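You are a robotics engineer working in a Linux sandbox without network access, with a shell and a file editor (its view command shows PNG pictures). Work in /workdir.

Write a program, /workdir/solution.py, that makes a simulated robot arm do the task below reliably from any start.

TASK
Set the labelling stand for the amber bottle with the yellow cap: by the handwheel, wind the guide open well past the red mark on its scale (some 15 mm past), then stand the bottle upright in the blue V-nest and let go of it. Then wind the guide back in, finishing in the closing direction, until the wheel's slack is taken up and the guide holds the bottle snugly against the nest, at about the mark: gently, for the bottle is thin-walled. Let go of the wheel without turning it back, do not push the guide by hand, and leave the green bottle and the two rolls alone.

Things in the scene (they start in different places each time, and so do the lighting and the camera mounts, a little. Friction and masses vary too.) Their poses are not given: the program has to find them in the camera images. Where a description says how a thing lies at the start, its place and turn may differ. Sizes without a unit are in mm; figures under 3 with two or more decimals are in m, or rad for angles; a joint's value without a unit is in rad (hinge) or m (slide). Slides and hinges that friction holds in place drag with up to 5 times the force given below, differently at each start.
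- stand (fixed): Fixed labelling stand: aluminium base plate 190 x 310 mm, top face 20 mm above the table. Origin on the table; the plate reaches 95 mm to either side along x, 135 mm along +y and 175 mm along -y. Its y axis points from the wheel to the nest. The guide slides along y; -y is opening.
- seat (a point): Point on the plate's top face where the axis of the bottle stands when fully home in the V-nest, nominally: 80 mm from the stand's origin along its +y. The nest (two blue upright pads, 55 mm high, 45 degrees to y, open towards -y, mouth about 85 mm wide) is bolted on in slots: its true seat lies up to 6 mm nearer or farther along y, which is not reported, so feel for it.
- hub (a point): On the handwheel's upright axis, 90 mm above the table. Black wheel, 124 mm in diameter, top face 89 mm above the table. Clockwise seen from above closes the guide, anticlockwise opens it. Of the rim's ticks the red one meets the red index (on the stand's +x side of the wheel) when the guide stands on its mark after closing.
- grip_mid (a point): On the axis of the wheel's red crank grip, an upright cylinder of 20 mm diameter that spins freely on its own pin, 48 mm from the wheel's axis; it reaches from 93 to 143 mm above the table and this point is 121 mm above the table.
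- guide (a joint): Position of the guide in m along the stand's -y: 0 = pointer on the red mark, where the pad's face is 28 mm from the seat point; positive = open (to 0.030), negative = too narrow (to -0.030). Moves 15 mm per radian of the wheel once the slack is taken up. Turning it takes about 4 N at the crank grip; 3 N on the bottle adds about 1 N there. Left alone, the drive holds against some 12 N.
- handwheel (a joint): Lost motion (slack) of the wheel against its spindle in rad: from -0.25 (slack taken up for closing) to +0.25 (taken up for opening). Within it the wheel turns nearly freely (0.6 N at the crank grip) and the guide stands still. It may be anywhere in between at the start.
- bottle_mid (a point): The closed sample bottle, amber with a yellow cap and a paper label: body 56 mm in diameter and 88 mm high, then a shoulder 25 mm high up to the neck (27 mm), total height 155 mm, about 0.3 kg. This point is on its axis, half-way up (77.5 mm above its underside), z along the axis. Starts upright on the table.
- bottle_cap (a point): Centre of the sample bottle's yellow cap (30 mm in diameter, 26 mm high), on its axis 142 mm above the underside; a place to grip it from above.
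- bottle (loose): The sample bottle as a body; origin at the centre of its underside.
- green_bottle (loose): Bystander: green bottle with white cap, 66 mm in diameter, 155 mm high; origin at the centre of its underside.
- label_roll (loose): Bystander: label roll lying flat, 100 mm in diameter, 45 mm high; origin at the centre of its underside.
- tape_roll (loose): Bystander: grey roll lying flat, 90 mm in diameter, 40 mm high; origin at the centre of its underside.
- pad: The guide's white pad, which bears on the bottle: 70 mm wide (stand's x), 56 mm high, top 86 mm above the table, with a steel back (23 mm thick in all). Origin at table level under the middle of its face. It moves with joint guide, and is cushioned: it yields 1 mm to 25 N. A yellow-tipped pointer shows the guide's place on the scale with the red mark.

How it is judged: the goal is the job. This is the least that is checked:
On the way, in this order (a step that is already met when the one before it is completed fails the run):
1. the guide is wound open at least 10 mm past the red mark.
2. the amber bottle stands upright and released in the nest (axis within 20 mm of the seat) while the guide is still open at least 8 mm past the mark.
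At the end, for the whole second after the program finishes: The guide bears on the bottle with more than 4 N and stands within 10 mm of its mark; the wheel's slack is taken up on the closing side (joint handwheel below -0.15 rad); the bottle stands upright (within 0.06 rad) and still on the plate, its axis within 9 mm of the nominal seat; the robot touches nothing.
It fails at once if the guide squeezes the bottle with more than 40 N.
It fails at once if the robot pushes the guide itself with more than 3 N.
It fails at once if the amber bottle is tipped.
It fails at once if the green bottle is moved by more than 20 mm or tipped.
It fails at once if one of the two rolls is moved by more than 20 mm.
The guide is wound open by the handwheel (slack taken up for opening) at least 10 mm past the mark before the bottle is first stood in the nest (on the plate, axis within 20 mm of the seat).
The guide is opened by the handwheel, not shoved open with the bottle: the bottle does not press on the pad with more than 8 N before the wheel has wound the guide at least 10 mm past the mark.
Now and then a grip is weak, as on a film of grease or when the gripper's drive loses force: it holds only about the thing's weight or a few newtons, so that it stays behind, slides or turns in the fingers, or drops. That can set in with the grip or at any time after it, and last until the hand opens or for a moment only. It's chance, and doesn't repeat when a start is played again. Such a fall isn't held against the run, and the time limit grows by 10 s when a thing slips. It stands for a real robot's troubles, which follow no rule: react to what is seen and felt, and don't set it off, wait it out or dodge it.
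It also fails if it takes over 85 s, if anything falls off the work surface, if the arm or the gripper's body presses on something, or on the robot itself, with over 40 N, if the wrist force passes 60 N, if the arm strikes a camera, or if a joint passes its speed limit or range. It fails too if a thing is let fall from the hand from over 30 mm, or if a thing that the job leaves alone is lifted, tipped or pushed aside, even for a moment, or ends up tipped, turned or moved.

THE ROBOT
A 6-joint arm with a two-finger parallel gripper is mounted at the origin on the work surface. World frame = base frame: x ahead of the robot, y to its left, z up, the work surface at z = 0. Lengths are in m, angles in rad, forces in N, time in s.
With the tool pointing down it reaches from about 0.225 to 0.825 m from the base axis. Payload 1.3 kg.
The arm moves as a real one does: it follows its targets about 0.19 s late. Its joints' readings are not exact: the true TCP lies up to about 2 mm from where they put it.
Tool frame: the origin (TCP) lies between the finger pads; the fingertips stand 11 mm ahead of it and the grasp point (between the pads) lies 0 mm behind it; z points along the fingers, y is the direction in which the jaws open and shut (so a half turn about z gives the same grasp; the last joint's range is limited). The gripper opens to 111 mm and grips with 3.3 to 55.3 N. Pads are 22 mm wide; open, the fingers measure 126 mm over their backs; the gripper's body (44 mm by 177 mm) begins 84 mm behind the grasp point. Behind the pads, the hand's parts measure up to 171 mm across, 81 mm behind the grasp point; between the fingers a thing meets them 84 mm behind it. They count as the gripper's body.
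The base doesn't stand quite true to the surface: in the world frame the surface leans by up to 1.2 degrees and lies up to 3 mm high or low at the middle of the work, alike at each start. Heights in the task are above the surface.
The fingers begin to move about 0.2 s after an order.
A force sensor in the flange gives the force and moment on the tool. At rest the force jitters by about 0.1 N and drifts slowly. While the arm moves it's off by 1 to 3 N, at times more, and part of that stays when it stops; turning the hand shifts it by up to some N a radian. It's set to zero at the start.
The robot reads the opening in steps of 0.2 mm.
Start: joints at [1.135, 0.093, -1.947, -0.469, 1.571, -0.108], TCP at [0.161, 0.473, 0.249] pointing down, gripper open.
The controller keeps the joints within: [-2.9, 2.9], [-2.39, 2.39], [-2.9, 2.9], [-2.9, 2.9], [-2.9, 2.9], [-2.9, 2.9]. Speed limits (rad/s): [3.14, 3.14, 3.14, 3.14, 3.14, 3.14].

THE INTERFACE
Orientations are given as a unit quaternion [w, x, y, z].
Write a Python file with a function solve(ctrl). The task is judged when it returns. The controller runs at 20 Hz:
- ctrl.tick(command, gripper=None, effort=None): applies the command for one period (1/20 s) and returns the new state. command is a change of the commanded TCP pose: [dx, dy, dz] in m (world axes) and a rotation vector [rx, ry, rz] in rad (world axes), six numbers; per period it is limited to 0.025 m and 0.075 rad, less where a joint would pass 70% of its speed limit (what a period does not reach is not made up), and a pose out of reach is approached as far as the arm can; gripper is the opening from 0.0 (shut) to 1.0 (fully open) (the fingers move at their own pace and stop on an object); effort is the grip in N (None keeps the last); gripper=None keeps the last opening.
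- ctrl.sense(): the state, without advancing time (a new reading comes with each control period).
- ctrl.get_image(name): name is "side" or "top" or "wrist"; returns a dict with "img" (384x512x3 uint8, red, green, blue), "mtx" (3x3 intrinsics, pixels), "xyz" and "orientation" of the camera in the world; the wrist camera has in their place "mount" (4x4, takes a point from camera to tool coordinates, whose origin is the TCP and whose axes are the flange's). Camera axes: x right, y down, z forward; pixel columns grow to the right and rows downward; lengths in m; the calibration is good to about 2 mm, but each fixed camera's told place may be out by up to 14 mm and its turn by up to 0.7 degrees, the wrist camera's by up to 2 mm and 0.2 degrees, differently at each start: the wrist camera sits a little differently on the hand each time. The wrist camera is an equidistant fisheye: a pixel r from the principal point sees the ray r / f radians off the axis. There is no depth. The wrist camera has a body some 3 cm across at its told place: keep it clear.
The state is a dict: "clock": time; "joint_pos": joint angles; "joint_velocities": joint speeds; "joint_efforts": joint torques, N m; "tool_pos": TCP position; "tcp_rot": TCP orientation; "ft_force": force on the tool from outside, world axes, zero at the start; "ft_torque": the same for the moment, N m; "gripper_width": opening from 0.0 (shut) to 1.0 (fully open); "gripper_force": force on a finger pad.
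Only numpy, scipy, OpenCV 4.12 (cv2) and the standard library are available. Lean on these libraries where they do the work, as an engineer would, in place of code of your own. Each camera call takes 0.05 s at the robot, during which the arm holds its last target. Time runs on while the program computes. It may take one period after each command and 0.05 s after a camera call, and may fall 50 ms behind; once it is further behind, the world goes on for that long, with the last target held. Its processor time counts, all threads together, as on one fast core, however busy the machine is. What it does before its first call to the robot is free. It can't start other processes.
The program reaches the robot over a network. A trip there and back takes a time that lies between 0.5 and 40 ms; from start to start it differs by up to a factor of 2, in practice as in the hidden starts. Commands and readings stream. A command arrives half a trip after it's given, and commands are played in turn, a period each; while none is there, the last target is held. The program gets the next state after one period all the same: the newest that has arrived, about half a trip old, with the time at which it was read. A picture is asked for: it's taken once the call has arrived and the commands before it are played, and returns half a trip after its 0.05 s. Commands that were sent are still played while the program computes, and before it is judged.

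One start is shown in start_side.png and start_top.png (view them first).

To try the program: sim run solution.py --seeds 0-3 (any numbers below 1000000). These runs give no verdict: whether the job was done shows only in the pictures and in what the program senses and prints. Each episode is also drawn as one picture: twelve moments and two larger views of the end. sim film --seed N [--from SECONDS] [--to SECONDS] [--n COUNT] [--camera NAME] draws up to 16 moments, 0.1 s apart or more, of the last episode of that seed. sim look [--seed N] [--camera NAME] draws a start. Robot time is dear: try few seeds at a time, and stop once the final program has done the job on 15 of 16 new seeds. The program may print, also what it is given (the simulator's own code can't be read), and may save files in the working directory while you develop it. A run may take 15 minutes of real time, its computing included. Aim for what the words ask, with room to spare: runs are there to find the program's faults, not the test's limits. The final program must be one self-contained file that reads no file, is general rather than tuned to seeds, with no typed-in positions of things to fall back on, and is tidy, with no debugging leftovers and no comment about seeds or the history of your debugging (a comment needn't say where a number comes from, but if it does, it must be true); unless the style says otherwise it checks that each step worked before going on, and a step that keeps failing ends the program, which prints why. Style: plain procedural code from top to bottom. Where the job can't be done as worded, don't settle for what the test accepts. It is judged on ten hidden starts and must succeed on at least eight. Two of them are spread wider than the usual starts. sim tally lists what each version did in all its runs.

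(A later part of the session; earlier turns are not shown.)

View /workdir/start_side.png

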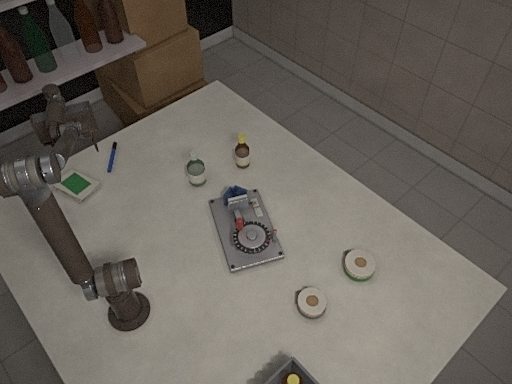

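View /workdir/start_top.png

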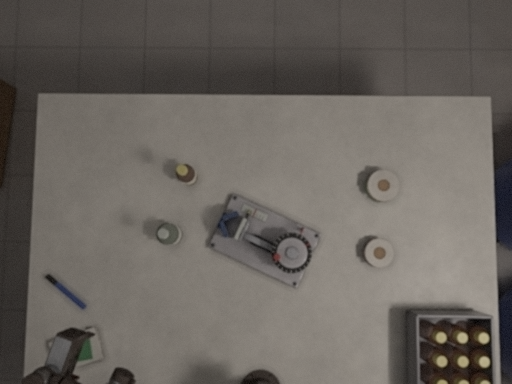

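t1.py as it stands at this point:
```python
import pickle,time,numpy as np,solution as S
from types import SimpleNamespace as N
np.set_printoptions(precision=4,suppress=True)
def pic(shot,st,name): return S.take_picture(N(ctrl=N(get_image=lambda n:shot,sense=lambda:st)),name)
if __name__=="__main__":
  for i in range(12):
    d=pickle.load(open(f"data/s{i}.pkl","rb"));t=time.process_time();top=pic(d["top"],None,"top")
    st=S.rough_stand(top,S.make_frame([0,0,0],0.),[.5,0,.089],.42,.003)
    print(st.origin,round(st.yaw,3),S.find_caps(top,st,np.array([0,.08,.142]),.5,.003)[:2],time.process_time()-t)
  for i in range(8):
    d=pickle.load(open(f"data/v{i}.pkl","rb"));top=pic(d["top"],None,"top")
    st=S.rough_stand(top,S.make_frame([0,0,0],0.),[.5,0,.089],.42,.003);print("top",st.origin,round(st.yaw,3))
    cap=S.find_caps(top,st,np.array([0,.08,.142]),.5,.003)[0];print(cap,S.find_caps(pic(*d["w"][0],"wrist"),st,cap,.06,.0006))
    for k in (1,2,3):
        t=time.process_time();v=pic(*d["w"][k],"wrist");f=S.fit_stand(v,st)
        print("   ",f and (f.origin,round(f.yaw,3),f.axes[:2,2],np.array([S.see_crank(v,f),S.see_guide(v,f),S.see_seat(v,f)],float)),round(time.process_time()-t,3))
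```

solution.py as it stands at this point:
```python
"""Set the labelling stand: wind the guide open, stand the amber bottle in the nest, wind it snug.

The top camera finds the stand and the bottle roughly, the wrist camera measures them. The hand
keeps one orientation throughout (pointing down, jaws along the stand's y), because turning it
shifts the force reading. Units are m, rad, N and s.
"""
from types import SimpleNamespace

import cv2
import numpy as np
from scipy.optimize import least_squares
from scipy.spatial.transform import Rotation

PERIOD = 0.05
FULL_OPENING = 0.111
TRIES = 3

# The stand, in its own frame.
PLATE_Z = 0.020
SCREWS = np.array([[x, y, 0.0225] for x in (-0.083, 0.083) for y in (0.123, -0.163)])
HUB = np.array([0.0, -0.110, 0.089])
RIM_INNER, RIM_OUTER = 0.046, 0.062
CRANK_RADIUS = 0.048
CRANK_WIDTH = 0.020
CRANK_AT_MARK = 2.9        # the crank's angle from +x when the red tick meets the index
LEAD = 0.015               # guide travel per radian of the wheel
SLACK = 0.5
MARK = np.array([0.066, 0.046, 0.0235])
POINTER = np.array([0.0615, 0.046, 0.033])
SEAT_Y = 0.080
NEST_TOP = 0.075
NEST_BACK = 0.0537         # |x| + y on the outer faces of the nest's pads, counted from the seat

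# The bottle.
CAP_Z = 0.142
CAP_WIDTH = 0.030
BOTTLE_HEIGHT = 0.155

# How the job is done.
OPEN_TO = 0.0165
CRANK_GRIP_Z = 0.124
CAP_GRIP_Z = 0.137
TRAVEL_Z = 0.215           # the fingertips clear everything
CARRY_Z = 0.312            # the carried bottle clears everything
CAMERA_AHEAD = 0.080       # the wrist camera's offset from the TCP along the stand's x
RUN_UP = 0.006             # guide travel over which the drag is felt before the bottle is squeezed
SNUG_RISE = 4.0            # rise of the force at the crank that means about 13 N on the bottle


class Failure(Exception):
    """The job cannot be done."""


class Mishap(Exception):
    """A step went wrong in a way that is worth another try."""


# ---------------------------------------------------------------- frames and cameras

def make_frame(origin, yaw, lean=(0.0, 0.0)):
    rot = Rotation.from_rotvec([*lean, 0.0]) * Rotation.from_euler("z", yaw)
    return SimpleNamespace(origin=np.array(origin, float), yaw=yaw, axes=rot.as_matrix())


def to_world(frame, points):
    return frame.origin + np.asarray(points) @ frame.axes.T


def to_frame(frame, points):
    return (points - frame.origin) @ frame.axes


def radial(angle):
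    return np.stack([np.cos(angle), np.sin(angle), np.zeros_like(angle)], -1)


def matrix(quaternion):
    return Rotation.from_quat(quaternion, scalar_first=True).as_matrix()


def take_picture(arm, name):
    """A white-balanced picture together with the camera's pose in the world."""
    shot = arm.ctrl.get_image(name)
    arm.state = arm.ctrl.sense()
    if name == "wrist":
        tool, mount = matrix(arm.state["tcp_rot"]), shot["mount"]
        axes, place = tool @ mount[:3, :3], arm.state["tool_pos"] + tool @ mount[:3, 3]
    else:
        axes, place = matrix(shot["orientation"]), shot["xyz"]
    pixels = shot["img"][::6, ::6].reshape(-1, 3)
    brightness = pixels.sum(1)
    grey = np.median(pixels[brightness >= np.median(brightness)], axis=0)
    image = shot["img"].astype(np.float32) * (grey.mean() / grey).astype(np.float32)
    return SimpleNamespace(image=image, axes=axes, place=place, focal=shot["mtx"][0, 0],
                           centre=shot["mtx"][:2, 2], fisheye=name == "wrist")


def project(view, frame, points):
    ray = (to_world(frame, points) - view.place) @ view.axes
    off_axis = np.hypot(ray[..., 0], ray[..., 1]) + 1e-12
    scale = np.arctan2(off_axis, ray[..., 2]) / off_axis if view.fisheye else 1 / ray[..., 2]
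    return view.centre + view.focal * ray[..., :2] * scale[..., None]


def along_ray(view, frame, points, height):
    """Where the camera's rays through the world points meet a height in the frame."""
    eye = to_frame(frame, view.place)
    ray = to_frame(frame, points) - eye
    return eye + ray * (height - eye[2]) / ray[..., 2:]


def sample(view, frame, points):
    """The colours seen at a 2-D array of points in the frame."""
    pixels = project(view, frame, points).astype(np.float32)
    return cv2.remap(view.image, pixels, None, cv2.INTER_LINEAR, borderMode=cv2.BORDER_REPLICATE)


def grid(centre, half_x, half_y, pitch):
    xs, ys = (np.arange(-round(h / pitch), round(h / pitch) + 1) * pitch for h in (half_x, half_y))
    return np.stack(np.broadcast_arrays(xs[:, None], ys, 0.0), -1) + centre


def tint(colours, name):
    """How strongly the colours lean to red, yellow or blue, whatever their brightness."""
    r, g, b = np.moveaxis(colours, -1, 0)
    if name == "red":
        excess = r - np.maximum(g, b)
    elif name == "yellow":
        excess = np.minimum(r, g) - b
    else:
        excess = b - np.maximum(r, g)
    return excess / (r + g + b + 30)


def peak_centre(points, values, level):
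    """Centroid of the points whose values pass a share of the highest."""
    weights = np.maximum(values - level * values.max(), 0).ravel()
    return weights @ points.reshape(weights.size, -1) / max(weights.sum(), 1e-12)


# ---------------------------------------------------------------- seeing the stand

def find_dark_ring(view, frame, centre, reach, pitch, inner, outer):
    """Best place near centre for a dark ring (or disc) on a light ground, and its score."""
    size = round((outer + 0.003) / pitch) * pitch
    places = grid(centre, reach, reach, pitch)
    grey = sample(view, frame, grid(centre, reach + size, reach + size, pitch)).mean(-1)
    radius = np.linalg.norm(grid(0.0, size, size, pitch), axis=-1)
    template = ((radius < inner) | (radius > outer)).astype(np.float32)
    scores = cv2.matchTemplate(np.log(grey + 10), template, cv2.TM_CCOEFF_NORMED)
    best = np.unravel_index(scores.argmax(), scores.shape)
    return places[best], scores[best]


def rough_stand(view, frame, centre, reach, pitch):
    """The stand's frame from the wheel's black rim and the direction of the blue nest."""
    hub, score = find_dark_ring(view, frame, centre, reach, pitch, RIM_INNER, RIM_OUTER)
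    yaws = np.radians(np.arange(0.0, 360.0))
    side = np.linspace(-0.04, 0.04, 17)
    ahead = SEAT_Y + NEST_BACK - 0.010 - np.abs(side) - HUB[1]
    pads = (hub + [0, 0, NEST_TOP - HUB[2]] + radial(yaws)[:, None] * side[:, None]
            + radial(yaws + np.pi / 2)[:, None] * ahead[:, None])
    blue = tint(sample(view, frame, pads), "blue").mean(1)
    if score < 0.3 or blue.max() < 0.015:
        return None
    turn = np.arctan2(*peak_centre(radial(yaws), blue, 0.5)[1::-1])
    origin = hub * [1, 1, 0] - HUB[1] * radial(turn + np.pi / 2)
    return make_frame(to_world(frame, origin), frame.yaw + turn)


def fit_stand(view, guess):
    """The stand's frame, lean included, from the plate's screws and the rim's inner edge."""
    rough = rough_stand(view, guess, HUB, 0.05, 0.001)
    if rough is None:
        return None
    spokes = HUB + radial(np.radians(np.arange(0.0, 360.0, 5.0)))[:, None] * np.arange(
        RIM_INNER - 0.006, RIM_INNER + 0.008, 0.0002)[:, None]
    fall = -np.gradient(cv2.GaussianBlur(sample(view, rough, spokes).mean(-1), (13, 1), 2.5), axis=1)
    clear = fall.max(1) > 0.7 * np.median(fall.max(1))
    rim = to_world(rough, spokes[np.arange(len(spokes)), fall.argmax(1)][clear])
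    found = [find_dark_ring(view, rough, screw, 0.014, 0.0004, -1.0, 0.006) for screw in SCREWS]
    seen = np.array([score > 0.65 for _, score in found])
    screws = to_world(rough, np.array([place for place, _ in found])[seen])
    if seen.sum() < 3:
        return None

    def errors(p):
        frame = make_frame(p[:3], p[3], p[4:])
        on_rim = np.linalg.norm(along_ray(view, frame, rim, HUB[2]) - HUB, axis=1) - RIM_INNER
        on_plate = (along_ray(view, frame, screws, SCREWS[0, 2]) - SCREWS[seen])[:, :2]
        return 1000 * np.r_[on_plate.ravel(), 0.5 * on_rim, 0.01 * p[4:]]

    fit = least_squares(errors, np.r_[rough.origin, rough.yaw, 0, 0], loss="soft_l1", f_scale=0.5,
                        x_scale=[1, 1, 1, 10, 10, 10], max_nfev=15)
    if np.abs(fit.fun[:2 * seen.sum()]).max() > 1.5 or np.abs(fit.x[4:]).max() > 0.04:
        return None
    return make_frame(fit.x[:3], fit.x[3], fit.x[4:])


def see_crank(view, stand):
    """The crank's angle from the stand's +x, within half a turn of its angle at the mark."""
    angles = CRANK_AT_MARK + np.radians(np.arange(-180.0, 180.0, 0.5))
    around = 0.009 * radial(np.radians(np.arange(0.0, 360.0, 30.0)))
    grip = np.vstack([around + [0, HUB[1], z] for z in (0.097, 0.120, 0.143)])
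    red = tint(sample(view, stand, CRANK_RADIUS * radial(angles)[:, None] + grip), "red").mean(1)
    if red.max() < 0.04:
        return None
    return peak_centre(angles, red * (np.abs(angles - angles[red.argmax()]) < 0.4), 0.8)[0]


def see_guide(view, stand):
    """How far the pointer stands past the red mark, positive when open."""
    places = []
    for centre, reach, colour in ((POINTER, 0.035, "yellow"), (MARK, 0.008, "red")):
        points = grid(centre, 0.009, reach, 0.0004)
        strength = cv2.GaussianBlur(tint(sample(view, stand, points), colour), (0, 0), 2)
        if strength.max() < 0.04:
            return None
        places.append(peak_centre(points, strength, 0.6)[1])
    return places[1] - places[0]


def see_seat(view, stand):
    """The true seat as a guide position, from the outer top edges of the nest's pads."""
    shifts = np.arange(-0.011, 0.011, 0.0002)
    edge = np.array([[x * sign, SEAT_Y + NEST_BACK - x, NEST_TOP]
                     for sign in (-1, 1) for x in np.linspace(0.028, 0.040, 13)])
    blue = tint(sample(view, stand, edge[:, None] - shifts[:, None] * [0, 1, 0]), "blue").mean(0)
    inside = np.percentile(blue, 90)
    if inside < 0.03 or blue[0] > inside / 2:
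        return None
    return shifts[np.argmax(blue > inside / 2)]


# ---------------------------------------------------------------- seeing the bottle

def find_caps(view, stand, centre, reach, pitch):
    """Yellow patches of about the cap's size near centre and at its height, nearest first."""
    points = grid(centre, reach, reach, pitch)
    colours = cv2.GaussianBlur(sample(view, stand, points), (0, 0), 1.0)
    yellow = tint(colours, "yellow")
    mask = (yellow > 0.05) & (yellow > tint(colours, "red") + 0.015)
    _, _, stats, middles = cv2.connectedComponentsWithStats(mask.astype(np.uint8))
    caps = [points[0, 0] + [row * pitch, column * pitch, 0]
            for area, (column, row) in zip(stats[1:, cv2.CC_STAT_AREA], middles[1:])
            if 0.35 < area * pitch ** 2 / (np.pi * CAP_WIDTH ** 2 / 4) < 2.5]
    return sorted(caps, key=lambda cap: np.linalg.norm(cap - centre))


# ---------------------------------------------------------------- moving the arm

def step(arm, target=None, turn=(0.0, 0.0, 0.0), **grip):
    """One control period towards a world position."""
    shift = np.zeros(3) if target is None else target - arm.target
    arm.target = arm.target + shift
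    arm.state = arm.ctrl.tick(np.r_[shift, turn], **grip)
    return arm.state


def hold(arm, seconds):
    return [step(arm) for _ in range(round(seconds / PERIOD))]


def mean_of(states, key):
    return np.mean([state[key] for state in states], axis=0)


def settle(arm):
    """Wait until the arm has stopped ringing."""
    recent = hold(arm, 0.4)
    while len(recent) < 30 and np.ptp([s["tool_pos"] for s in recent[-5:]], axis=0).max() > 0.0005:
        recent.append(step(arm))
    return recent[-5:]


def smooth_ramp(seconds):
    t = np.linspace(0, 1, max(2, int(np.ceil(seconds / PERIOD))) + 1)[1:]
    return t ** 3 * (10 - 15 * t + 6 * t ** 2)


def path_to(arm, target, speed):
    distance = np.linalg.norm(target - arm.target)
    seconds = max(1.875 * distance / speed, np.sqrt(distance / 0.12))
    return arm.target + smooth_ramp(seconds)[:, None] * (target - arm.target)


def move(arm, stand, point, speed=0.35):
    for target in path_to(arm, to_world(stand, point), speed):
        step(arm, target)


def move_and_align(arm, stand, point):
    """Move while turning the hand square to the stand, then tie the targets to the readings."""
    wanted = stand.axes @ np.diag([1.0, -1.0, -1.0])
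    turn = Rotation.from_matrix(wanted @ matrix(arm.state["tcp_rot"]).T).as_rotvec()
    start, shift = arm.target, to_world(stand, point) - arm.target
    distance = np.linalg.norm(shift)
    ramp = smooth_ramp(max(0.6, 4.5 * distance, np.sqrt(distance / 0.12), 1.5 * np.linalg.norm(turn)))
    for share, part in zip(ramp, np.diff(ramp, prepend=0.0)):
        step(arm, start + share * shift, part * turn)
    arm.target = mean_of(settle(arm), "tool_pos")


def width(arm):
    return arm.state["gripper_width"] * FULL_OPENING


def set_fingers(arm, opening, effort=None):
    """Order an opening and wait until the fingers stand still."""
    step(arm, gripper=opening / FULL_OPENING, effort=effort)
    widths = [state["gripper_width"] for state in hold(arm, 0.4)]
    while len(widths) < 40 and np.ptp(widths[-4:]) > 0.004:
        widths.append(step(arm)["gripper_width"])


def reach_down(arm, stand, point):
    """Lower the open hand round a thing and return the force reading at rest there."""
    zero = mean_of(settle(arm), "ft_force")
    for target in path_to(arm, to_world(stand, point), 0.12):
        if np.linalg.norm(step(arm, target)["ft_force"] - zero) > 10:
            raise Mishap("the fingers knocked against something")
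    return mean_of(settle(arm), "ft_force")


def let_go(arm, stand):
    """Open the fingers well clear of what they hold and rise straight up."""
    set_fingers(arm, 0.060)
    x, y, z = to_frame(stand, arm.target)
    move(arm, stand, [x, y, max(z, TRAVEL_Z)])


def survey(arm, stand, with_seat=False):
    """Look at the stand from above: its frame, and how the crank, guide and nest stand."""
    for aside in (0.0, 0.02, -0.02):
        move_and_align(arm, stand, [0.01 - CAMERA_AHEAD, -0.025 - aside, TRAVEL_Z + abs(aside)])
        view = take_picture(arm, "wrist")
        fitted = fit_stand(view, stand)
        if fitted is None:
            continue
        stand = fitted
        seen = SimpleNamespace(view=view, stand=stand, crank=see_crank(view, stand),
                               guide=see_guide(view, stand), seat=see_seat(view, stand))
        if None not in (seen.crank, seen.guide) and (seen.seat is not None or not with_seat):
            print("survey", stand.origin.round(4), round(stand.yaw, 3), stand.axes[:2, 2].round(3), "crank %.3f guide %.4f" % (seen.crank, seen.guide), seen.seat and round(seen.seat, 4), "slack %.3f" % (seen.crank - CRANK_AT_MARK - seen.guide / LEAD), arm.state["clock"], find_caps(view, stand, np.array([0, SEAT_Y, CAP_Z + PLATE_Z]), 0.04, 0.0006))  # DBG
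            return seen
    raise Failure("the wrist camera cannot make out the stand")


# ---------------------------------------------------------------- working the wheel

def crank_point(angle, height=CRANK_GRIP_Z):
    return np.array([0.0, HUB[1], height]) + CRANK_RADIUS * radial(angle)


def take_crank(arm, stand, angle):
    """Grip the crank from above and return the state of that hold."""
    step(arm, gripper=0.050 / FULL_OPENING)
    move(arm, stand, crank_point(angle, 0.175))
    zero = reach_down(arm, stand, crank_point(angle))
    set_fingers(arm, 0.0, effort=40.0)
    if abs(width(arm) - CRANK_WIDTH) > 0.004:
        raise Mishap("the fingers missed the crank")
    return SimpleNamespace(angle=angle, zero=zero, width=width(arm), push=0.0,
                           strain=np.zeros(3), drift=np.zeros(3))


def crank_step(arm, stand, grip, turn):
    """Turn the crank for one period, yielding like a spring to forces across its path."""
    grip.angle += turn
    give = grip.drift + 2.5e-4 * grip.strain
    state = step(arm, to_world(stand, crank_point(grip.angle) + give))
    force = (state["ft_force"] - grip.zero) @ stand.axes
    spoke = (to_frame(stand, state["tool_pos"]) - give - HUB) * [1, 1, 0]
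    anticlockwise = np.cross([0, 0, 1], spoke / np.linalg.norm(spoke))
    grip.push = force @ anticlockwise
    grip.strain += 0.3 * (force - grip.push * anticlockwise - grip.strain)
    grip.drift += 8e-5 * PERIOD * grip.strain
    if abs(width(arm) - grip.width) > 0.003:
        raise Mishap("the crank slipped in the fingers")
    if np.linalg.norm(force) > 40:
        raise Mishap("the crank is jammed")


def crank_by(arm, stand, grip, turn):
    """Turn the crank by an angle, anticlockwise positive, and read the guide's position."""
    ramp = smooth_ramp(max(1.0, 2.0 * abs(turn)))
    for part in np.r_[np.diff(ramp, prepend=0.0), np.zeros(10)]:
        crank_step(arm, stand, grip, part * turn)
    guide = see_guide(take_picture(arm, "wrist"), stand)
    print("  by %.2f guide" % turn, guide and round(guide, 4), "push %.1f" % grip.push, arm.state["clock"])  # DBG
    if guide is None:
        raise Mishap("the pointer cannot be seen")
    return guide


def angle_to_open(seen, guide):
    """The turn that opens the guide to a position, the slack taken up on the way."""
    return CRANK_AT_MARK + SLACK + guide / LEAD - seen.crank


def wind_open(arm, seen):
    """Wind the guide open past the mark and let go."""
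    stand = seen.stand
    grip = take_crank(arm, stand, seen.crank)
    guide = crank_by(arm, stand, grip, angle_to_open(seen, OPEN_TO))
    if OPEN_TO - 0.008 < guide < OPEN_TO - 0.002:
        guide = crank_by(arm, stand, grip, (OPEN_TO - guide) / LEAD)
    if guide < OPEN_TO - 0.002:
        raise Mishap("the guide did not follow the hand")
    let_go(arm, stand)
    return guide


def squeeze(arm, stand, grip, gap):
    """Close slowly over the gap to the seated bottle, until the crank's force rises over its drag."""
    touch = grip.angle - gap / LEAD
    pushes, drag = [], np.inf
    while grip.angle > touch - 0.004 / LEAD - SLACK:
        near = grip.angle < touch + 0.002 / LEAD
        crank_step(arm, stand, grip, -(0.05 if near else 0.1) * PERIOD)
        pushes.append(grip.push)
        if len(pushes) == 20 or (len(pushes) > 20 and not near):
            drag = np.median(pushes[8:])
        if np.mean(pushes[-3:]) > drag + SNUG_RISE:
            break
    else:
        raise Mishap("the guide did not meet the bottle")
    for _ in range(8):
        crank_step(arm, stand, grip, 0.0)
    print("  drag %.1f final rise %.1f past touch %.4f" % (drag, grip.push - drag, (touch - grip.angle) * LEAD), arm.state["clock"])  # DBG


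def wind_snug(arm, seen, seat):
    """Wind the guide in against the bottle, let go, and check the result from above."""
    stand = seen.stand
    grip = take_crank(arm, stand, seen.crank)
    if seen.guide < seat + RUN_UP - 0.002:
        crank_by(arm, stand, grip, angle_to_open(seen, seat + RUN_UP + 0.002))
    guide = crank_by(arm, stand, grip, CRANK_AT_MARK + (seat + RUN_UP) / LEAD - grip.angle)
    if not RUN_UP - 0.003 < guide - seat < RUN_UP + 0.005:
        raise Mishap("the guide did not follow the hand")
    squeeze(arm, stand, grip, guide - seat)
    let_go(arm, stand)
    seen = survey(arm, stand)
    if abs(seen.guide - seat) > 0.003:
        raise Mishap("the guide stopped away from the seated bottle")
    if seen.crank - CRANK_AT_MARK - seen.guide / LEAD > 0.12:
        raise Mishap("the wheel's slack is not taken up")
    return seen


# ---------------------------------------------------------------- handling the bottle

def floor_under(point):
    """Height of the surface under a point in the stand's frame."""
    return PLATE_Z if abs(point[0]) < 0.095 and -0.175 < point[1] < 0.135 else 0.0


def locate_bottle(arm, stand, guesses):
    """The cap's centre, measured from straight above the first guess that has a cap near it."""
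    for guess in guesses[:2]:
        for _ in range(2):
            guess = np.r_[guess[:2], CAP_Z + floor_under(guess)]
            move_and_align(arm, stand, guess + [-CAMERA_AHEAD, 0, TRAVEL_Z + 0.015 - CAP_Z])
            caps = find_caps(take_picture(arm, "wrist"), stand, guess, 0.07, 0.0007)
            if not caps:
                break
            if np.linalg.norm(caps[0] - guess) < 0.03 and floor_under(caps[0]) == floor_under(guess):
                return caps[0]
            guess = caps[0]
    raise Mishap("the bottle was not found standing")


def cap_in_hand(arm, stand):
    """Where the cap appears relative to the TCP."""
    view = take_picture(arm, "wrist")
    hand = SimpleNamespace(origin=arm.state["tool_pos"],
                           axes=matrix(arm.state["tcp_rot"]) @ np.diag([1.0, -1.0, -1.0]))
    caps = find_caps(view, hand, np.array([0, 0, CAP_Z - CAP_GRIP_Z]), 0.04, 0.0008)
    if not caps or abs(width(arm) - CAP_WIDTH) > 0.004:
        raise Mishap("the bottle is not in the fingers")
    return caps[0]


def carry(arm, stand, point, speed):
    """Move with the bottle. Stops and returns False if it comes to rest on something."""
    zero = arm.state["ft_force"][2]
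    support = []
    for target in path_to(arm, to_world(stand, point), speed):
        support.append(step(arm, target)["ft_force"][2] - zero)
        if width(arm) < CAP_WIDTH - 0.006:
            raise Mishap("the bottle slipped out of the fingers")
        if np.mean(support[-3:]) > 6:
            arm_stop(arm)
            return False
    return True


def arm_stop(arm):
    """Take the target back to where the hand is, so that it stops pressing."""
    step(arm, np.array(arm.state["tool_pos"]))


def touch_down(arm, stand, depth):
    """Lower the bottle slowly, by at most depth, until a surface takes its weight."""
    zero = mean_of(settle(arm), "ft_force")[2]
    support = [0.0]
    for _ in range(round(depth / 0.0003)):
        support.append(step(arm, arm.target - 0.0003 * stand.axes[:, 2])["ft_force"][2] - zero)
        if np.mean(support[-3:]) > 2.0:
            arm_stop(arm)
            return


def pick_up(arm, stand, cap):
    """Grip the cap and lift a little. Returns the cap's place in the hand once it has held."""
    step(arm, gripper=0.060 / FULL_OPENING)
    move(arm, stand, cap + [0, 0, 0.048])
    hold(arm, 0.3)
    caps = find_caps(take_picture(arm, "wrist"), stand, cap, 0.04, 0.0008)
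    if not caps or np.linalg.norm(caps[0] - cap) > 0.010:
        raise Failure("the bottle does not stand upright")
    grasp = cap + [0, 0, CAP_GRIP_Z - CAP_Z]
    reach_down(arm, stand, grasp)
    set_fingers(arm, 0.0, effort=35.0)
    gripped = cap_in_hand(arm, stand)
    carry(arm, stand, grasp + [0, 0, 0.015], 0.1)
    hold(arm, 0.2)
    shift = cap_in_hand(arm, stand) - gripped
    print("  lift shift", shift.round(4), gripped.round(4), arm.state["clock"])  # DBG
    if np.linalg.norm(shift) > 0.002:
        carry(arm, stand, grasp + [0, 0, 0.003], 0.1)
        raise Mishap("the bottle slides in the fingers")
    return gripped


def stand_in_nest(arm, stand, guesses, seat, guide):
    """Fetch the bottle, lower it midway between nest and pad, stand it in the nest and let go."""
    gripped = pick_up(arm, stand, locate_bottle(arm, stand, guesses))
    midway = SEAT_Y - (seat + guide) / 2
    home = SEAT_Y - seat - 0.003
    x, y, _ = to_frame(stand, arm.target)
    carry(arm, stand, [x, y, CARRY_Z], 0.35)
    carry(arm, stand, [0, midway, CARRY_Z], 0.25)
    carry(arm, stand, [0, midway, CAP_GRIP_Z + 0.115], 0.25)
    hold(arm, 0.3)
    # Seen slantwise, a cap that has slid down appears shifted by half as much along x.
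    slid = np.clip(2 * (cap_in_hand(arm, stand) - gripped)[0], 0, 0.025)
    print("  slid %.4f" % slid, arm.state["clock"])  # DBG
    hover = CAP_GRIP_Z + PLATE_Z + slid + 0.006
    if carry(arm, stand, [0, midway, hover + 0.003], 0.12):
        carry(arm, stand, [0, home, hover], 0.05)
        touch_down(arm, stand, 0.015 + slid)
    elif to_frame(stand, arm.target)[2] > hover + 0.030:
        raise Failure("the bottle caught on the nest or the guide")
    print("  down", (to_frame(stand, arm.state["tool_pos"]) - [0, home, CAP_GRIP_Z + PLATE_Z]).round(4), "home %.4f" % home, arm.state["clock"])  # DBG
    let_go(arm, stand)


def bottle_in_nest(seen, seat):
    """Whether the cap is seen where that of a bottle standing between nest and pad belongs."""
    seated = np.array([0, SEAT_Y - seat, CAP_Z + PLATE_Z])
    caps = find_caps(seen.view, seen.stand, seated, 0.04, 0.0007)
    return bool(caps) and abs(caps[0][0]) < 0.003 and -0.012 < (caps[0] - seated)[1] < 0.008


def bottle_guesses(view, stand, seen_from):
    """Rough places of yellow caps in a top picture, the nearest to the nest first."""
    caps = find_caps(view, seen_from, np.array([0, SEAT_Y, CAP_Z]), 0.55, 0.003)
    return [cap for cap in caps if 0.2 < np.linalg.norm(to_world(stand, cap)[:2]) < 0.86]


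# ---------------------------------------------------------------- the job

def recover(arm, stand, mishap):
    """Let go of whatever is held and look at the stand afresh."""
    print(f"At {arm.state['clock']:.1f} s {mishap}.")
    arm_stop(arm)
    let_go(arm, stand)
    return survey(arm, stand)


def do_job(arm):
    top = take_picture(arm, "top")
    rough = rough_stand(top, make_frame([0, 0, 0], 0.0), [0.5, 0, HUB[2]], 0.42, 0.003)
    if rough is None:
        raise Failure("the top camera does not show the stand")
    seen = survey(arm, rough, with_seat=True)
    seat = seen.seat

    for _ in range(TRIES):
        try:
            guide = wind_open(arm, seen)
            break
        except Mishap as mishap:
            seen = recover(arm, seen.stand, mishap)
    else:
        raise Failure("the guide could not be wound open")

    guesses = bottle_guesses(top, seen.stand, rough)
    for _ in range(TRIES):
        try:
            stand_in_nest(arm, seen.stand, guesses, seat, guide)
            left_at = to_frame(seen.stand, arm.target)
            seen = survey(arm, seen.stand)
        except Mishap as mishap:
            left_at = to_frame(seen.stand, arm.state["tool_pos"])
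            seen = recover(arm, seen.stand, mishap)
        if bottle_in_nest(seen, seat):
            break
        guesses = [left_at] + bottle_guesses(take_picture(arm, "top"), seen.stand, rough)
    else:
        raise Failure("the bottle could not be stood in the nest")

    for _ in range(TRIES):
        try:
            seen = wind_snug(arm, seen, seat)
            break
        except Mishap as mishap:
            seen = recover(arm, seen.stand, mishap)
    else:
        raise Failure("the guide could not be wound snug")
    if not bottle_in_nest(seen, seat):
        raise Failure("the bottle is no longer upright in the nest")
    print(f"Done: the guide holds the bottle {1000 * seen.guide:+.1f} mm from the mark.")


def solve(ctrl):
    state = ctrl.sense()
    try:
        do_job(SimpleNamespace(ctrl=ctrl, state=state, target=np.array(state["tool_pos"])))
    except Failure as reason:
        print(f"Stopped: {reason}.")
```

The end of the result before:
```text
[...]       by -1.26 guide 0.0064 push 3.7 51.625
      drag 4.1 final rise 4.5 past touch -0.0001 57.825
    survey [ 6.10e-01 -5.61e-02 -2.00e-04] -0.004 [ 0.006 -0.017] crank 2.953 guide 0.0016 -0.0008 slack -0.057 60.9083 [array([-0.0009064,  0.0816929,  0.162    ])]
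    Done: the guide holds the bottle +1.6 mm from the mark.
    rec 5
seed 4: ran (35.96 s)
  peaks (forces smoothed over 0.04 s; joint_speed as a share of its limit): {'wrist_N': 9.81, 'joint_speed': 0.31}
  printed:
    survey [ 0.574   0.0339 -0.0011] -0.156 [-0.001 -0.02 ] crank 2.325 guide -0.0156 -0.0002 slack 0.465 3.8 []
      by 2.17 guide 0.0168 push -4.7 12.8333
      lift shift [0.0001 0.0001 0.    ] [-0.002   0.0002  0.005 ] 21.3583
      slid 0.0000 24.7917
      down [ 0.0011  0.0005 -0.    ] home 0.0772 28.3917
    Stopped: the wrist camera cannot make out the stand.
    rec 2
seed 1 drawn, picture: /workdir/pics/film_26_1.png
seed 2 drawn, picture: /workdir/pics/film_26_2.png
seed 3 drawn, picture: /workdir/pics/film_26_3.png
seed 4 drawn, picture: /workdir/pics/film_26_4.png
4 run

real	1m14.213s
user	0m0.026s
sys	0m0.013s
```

```bash
cd /workdir; python3 plot.py 5; cat > t2.py <<'E'
from t1 import *
import cv2
I=[]
for r in (0,1,2,3,4,5):
    log,img=pickle.load(open(f"data/r{r}.pkl","rb"))
    top=pic(img[0][1],None,"top");st=S.rough_stand(top,S.make_frame([0,0,0],0.),[.5,0,.089],.42,.003);st=S.fit_stand(pic(*img[1][1:],"wrist"),st)
    for n,i,s in img[1:]:
        if n!="wrist":continue
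        p=S.to_frame(st,s["tool_pos"])
        if abs(p[0]+.07)<.03 and abs(p[1]+.02)<.05 and p[2]>.2:
            v=pic(i,s,n);ro=S.rough_stand(v,st,S.HUB,.05,.001);f=S.fit_stand(v,st)
            print(r,round(s["clock"]),ro and (S.to_frame(st,ro.origin),round(ro.yaw-st.yaw,3)),f and (S.see_crank(v,f),S.see_guide(v,f)))
            if f and s["clock"]>30: I.append(S.sample(v,f,S.grid(S.POINTER,.02,.04,.0002))[::-1,::-1,::-1])
I=I[:12]
while len(I)%3:I.append(0*I[0])
cv2.imwrite("pics/m.png",np.vstack([np.hstack(I[k:k+3]) for k in range(0,len(I),3)]))
E
python3 t2.py
```

View /workdir/pics/p.png

View /workdir/pics/m.png

```text
0 4 (array([-0.0001, -0.    , -0.    ]), np.float64(0.001)) (np.float64(1.6923646047534708), np.float64(-0.0188086554911334))
0 17 (array([-0., -0.,  0.]), np.float64(0.0)) (np.float64(4.52883820481528), np.float64(0.016944475846282555))
0 36 None None
0 37 None None
0 39 None None
0 41 None None
1 4 (array([ 0.0009, -0.    , -0.    ]), np.float64(-0.008)) (np.float64(2.186468150707082), np.float64(-0.018371363076679977))
1 17 (array([ 0.0005, -0.    , -0.    ]), np.float64(-0.005)) (np.float64(4.589804866926458), np.float64(0.018599466468058226))
1 37 None None
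1 38 (array([ 0.0147, -0.001 , -0.    ]), np.float64(-0.134)) None
1 39 (array([ 0.0024, -0.    ,  0.    ]), np.float64(-0.022)) (np.float64(4.586923621109668), np.float64(0.01937886244557595))
1 39 None None
1 56 (array([ 0.0102, -0.0005, -0.    ]), np.float64(-0.093)) None
1 57 (array([ 0.0141, -0.0009, -0.    ]), np.float64(-0.128)) None
1 58 None None
1 61 (array([ 0.0168, -0.0013,  0.    ]), np.float64(-0.153)) None
2 4 (array([ 0., -0., -0.]), np.float64(-0.0)) (np.float64(2.3249172294154214), np.float64(-0.015756732106957813))
2 32 None None
2 33 None None
2 35 None None
3 4 (array([-0.0001, -0.    , -0.    ]), np.float64(0.001)) (np.float64(1.754565708110531), np.float64(-0.021471589535245854))
3 34 None None
3 35 None None
3 36 None None
4 4 (array([-0.0001, -0.    , -0.    ]), np.float64(0.001)) (np.float64(1.6923646047534708), np.float64(-0.0188086554911334))
4 34 None None
4 35 None None
4 37 None None
5 4 (array([-0.0001, -0.    , -0.    ]), np.float64(0.001)) (np.float64(1.9466621893508667), np.float64(-0.014100074902324546))
5 26 (array([ 0.0001, -0.    , -0.    ]), np.float64(-0.001)) (np.float64(4.5225166939113794), np.float64(0.01749318776326643))
5 44 (array([-0.0003, -0.    , -0.    ]), np.float64(0.002)) (np.float64(4.519934469431505), np.float64(0.01786633388002515))
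5 61 (array([ 0.0035, -0.0001, -0.    ]), np.float64(-0.032)) (np.float64(2.951705321792524), np.float64(0.0017184315905839284))
[ WARN:0@1.493] global loadsave.cpp:1063 imwrite_ Unsupported depth image for selected encoder is fallbacked to CV_8U.
```

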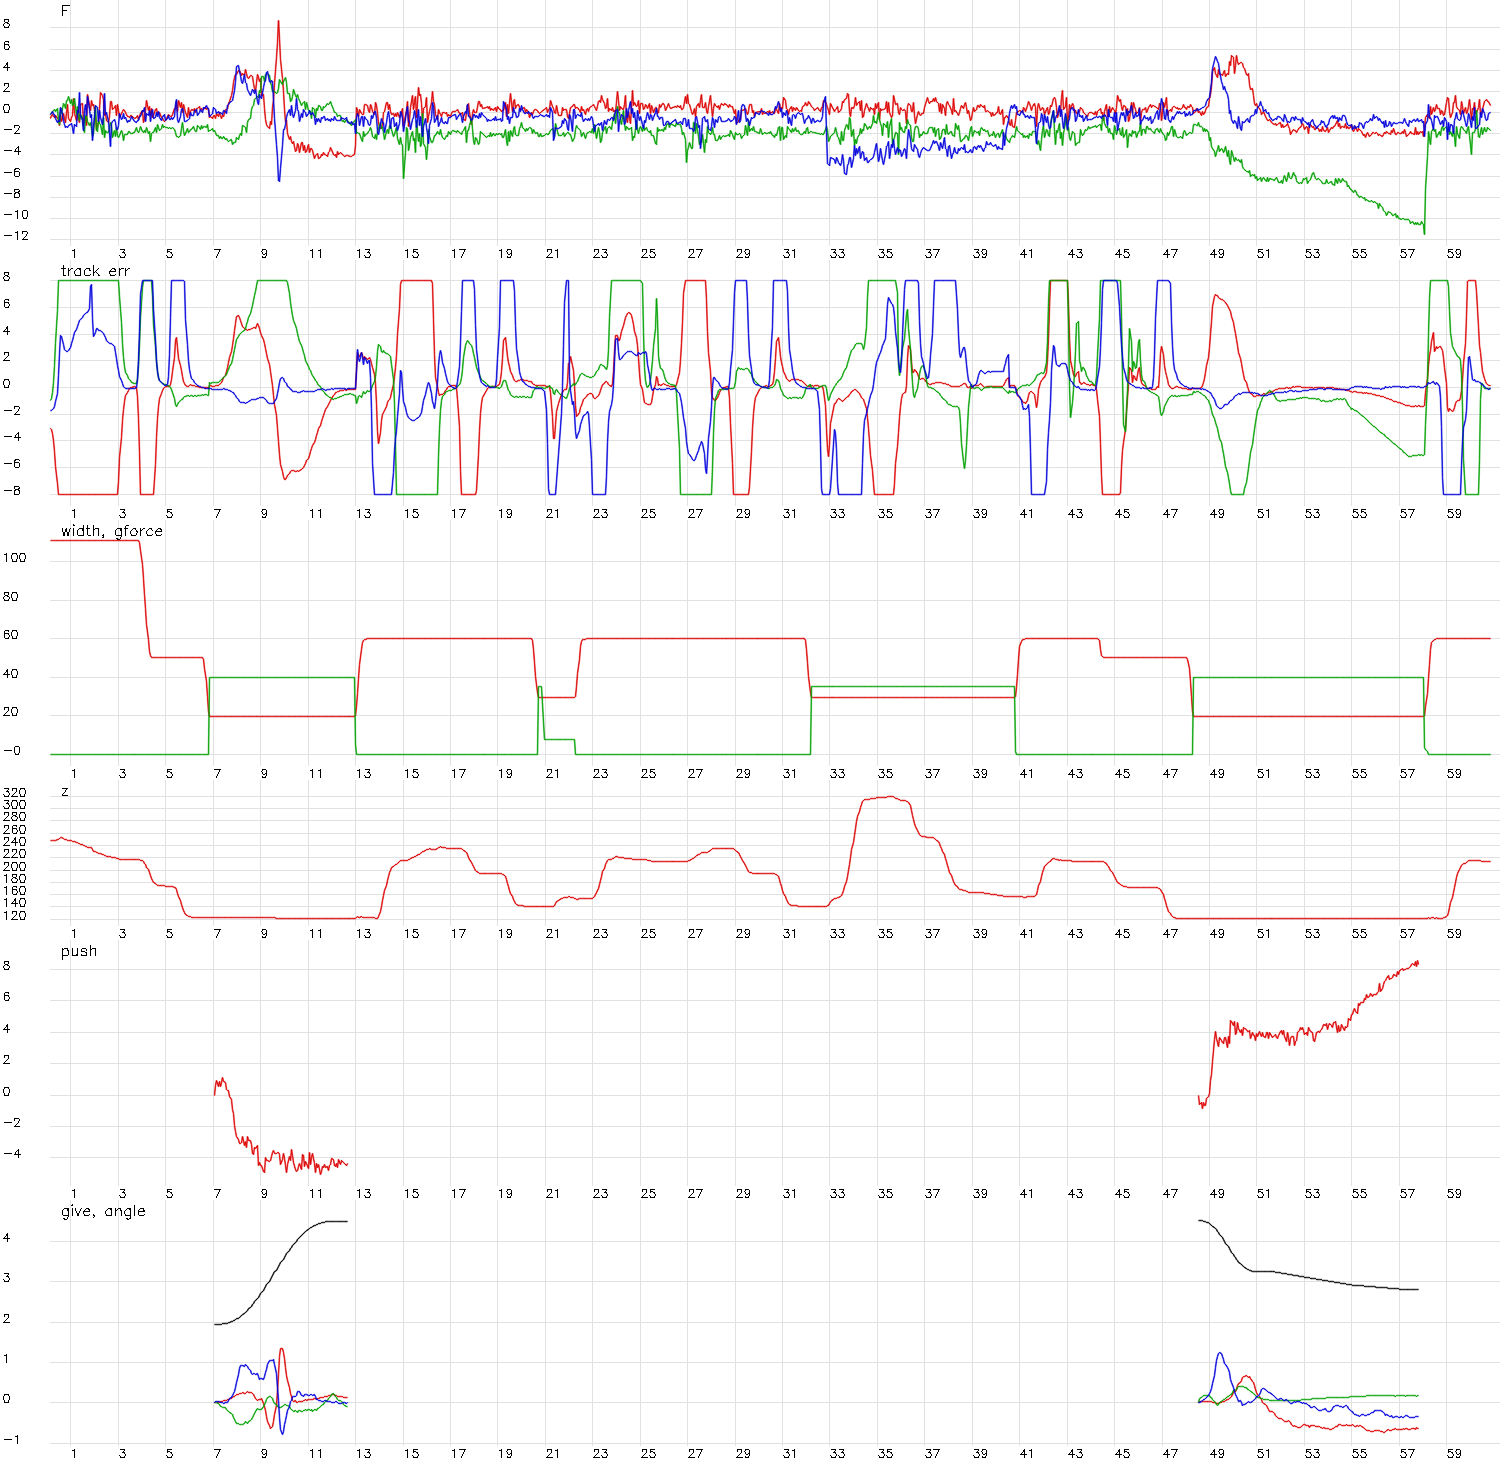

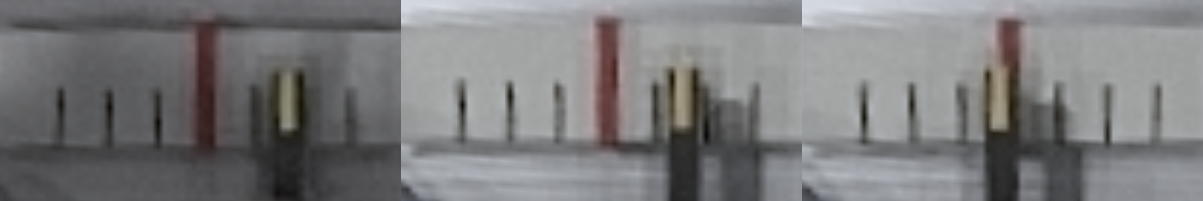

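```bash
cd /workdir; python3 - <<'E'
s=open("solution.py").read()
s=s.replace('''def fit_stand(view, guess):
    """The stand's frame, lean included, from the plate's screws and the rim's inner edge."""
    rough = rough_stand(view, guess, HUB, 0.05, 0.001)
    if rough is None:
        return None
''','''def fit_stand(view, rough):
    """The stand's frame, lean included, from the plate's screws and the rim's inner edge."""
''')
s=s.replace("def survey(arm, stand, with_seat=False):","def survey(arm, stand, first=False):").replace("        fitted = fit_stand(view, stand)\n","        rough = rough_stand(view, stand, HUB, 0.05, 0.001) if first else stand\n        fitted = rough and fit_stand(view, rough)\n").replace("not with_seat","not first").replace("with_seat=True","first=True")
open("solution.py","w").write(s)
E
cat > t2.py <<'E'
from t1 import *
import cv2,sys
def tick(v,f):
    a=np.radians(np.arange(-100,130,.2));re=S.tint(S.sample(v,f,S.HUB+[0,0,.0005]+S.radial(a)[:,None]*np.linspace(.049,.058,6)[:,None]),"red").mean(1)
    re[abs(a-(S.see_crank(v,f)-2.9))>.3]=0
    return S.peak_centre(a,re,.5)[0]
I=[]
for r in map(int,sys.argv[1:]):
    log,img=pickle.load(open(f"data/r{r}.pkl","rb"))
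    top=pic(img[0][1],None,"top");st=S.rough_stand(top,S.make_frame([0,0,0],0.),[.5,0,.089],.42,.003);v=pic(*img[1][1:],"wrist");st=S.fit_stand(v,S.rough_stand(v,st,S.HUB,.05,.001))
    seat=S.see_seat(v,st);print(r,"seat",seat)
    G=S.grid(np.array([0,.1-seat,.075]),.05,.04,.00015);a=S.sample(v,st,G)[...,::-1]*1.5
    for off in (.0396,S.NEST_BACK): a[(abs(abs(G[...,0])+G[...,1]-(.08-seat+off))<.0001)&(np.indices(a.shape[:2])[0]%6<2)]=(0,255,255)
    I.append(a[::-1,::-1].clip(0,255).astype(np.uint8))
    for n,i,s in img[1:]:
        if n!="wrist":continue
        p=S.to_frame(st,s["tool_pos"]);v=pic(i,s,n);f=S.fit_stand(v,st)
        if f and S.see_crank(v,f) and S.see_guide(v,f):
            t=tick(v,f);g=S.see_guide(v,f)
            print("  ",round(s["clock"]),(p*1e3).round(),"crank-tick %.3f 15tick %.2f guide %.2f diff %.2f"%(S.see_crank(v,f)-t,15*t,g*1e3,15*t-g*1e3),S.find_caps(v,f,np.array([0,.08,.162]),.04,.0007))
cv2.imwrite("pics/m.png",np.hstack(I[:4]))
E
python3 t2.py 1 5 3 2 4
```

View /workdir/pics/m.png

```text
1 seat -0.006399999999999987
   4 [-64. -19. 217.] crank-tick 2.956 15tick -11.55 guide -18.30 diff 6.75 []
   14 [  -9. -158.  124.] crank-tick 2.798 15tick 25.23 guide 18.60 diff 6.63 []
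   17 [-70. -25. 215.] crank-tick 2.899 15tick 25.35 guide 18.33 diff 7.02 []
   37 [-71. -24. 215.] crank-tick 2.897 15tick 25.34 guide 19.85 diff 5.49 [array([0.0004, 0.0871, 0.162 ])]
   38 [-60. -45. 235.] crank-tick 2.892 15tick 25.38 guide 18.06 diff 7.32 [array([0.0002, 0.087 , 0.162 ])]
   39 [-80.  -4. 235.] crank-tick 2.894 15tick 25.38 guide 19.37 diff 6.02 [array([0.0005, 0.0869, 0.162 ])]
   39 [-80.  -4. 235.] crank-tick 2.896 15tick 25.37 guide 19.26 diff 6.12 [array([0.0005, 0.0868, 0.162 ])]
   48 [-47. -99. 124.] crank-tick 2.900 15tick 0.16 guide -0.16 diff 0.32 []
   53 [-38. -82. 124.] crank-tick 2.898 15tick -5.62 guide -6.52 diff 0.90 [array([0.0012, 0.0901, 0.162 ])]
   56 [-70. -25. 215.] crank-tick 3.002 15tick -5.56 guide -5.48 diff -0.08 [array([0.0001, 0.0876, 0.162 ])]
   57 [-60. -45. 235.] crank-tick 2.951 15tick -5.56 guide -5.79 diff 0.23 [array([0.0002, 0.0876, 0.162 ])]
   58 [-80.  -4. 235.] crank-tick 2.988 15tick -5.56 guide -5.61 diff 0.05 [array([0.    , 0.0875, 0.162 ])]
   61 [-50. -65. 255.] crank-tick 2.924 15tick -5.57 guide -3.68 diff -1.89 [array([-0.    ,  0.0874,  0.162 ])]
5 seat -0.0005999999999999721
   4 [-68. -35. 217.] crank-tick 2.931 15tick -14.81 guide -14.06 diff -0.75 []
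   26 [-70. -25. 215.] crank-tick 2.881 15tick 24.61 guide 17.46 diff 7.15 []
   44 [-70. -25. 214.] crank-tick 2.879 15tick 24.62 guide 17.85 diff 6.78 [array([0.0002, 0.0803, 0.162 ])]
   52 [ -48. -117.  123.] crank-tick 2.889 15tick 5.51 guide 6.51 diff -1.01 []
   61 [-70. -26. 215.] crank-tick 2.925 15tick 0.41 guide 1.55 diff -1.14 [array([-0.0007,  0.0818,  0.162 ])]
3 seat -0.0041999999999999815
   4 [-58. -21. 218.] crank-tick 2.917 15tick -17.46 guide -21.23 diff 3.77 []
   34 [-69. -23. 215.] crank-tick 2.886 15tick 24.21 guide 17.90 diff 6.31 [array([0.0014, 0.0831, 0.162 ])]
   35 [-70. -46. 235.] crank-tick 2.883 15tick 24.23 guide 17.77 diff 6.46 [array([0.0013, 0.0833, 0.162 ])]
   36 [-70.  -4. 235.] crank-tick 2.886 15tick 24.21 guide 17.29 diff 6.92 [array([0.0011, 0.0826, 0.162 ])]
2 seat -0.00019999999999997103
   4 [-77. -18. 218.] crank-tick 2.971 15tick -9.71 guide -15.90 diff 6.20 []
   13 [ -11. -158.  124.] crank-tick 2.800 15tick 24.85 guide 17.00 diff 7.85 []
   32 [-70. -24. 214.] crank-tick 2.900 15tick 24.71 guide 16.42 diff 8.29 [array([0.001 , 0.0804, 0.162 ])]
   33 [-70. -45. 235.] crank-tick 2.899 15tick 24.73 guide 16.88 diff 7.85 [array([0.001 , 0.0803, 0.162 ])]
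   35 [-70.  -5. 235.] crank-tick 2.898 15tick 24.72 guide 17.72 diff 7.00 [array([0.001 , 0.0802, 0.162 ])]
4 seat -0.0007999999999999726
   4 [-75.  -6. 215.] crank-tick 2.892 15tick -17.99 guide -18.87 diff 0.88 []
   34 [-70. -24. 214.] crank-tick 2.896 15tick 24.00 guide 16.04 diff 7.95 [array([0.0006, 0.0811, 0.162 ])]
   35 [-70. -46. 235.] crank-tick 2.895 15tick 23.99 guide 15.62 diff 8.37 [array([0.0002, 0.0813, 0.162 ])]
   37 [-70.  -5. 235.] crank-tick 2.895 15tick 23.99 guide 16.37 diff 7.62 [array([0.0005, 0.0807, 0.162 ])]
```

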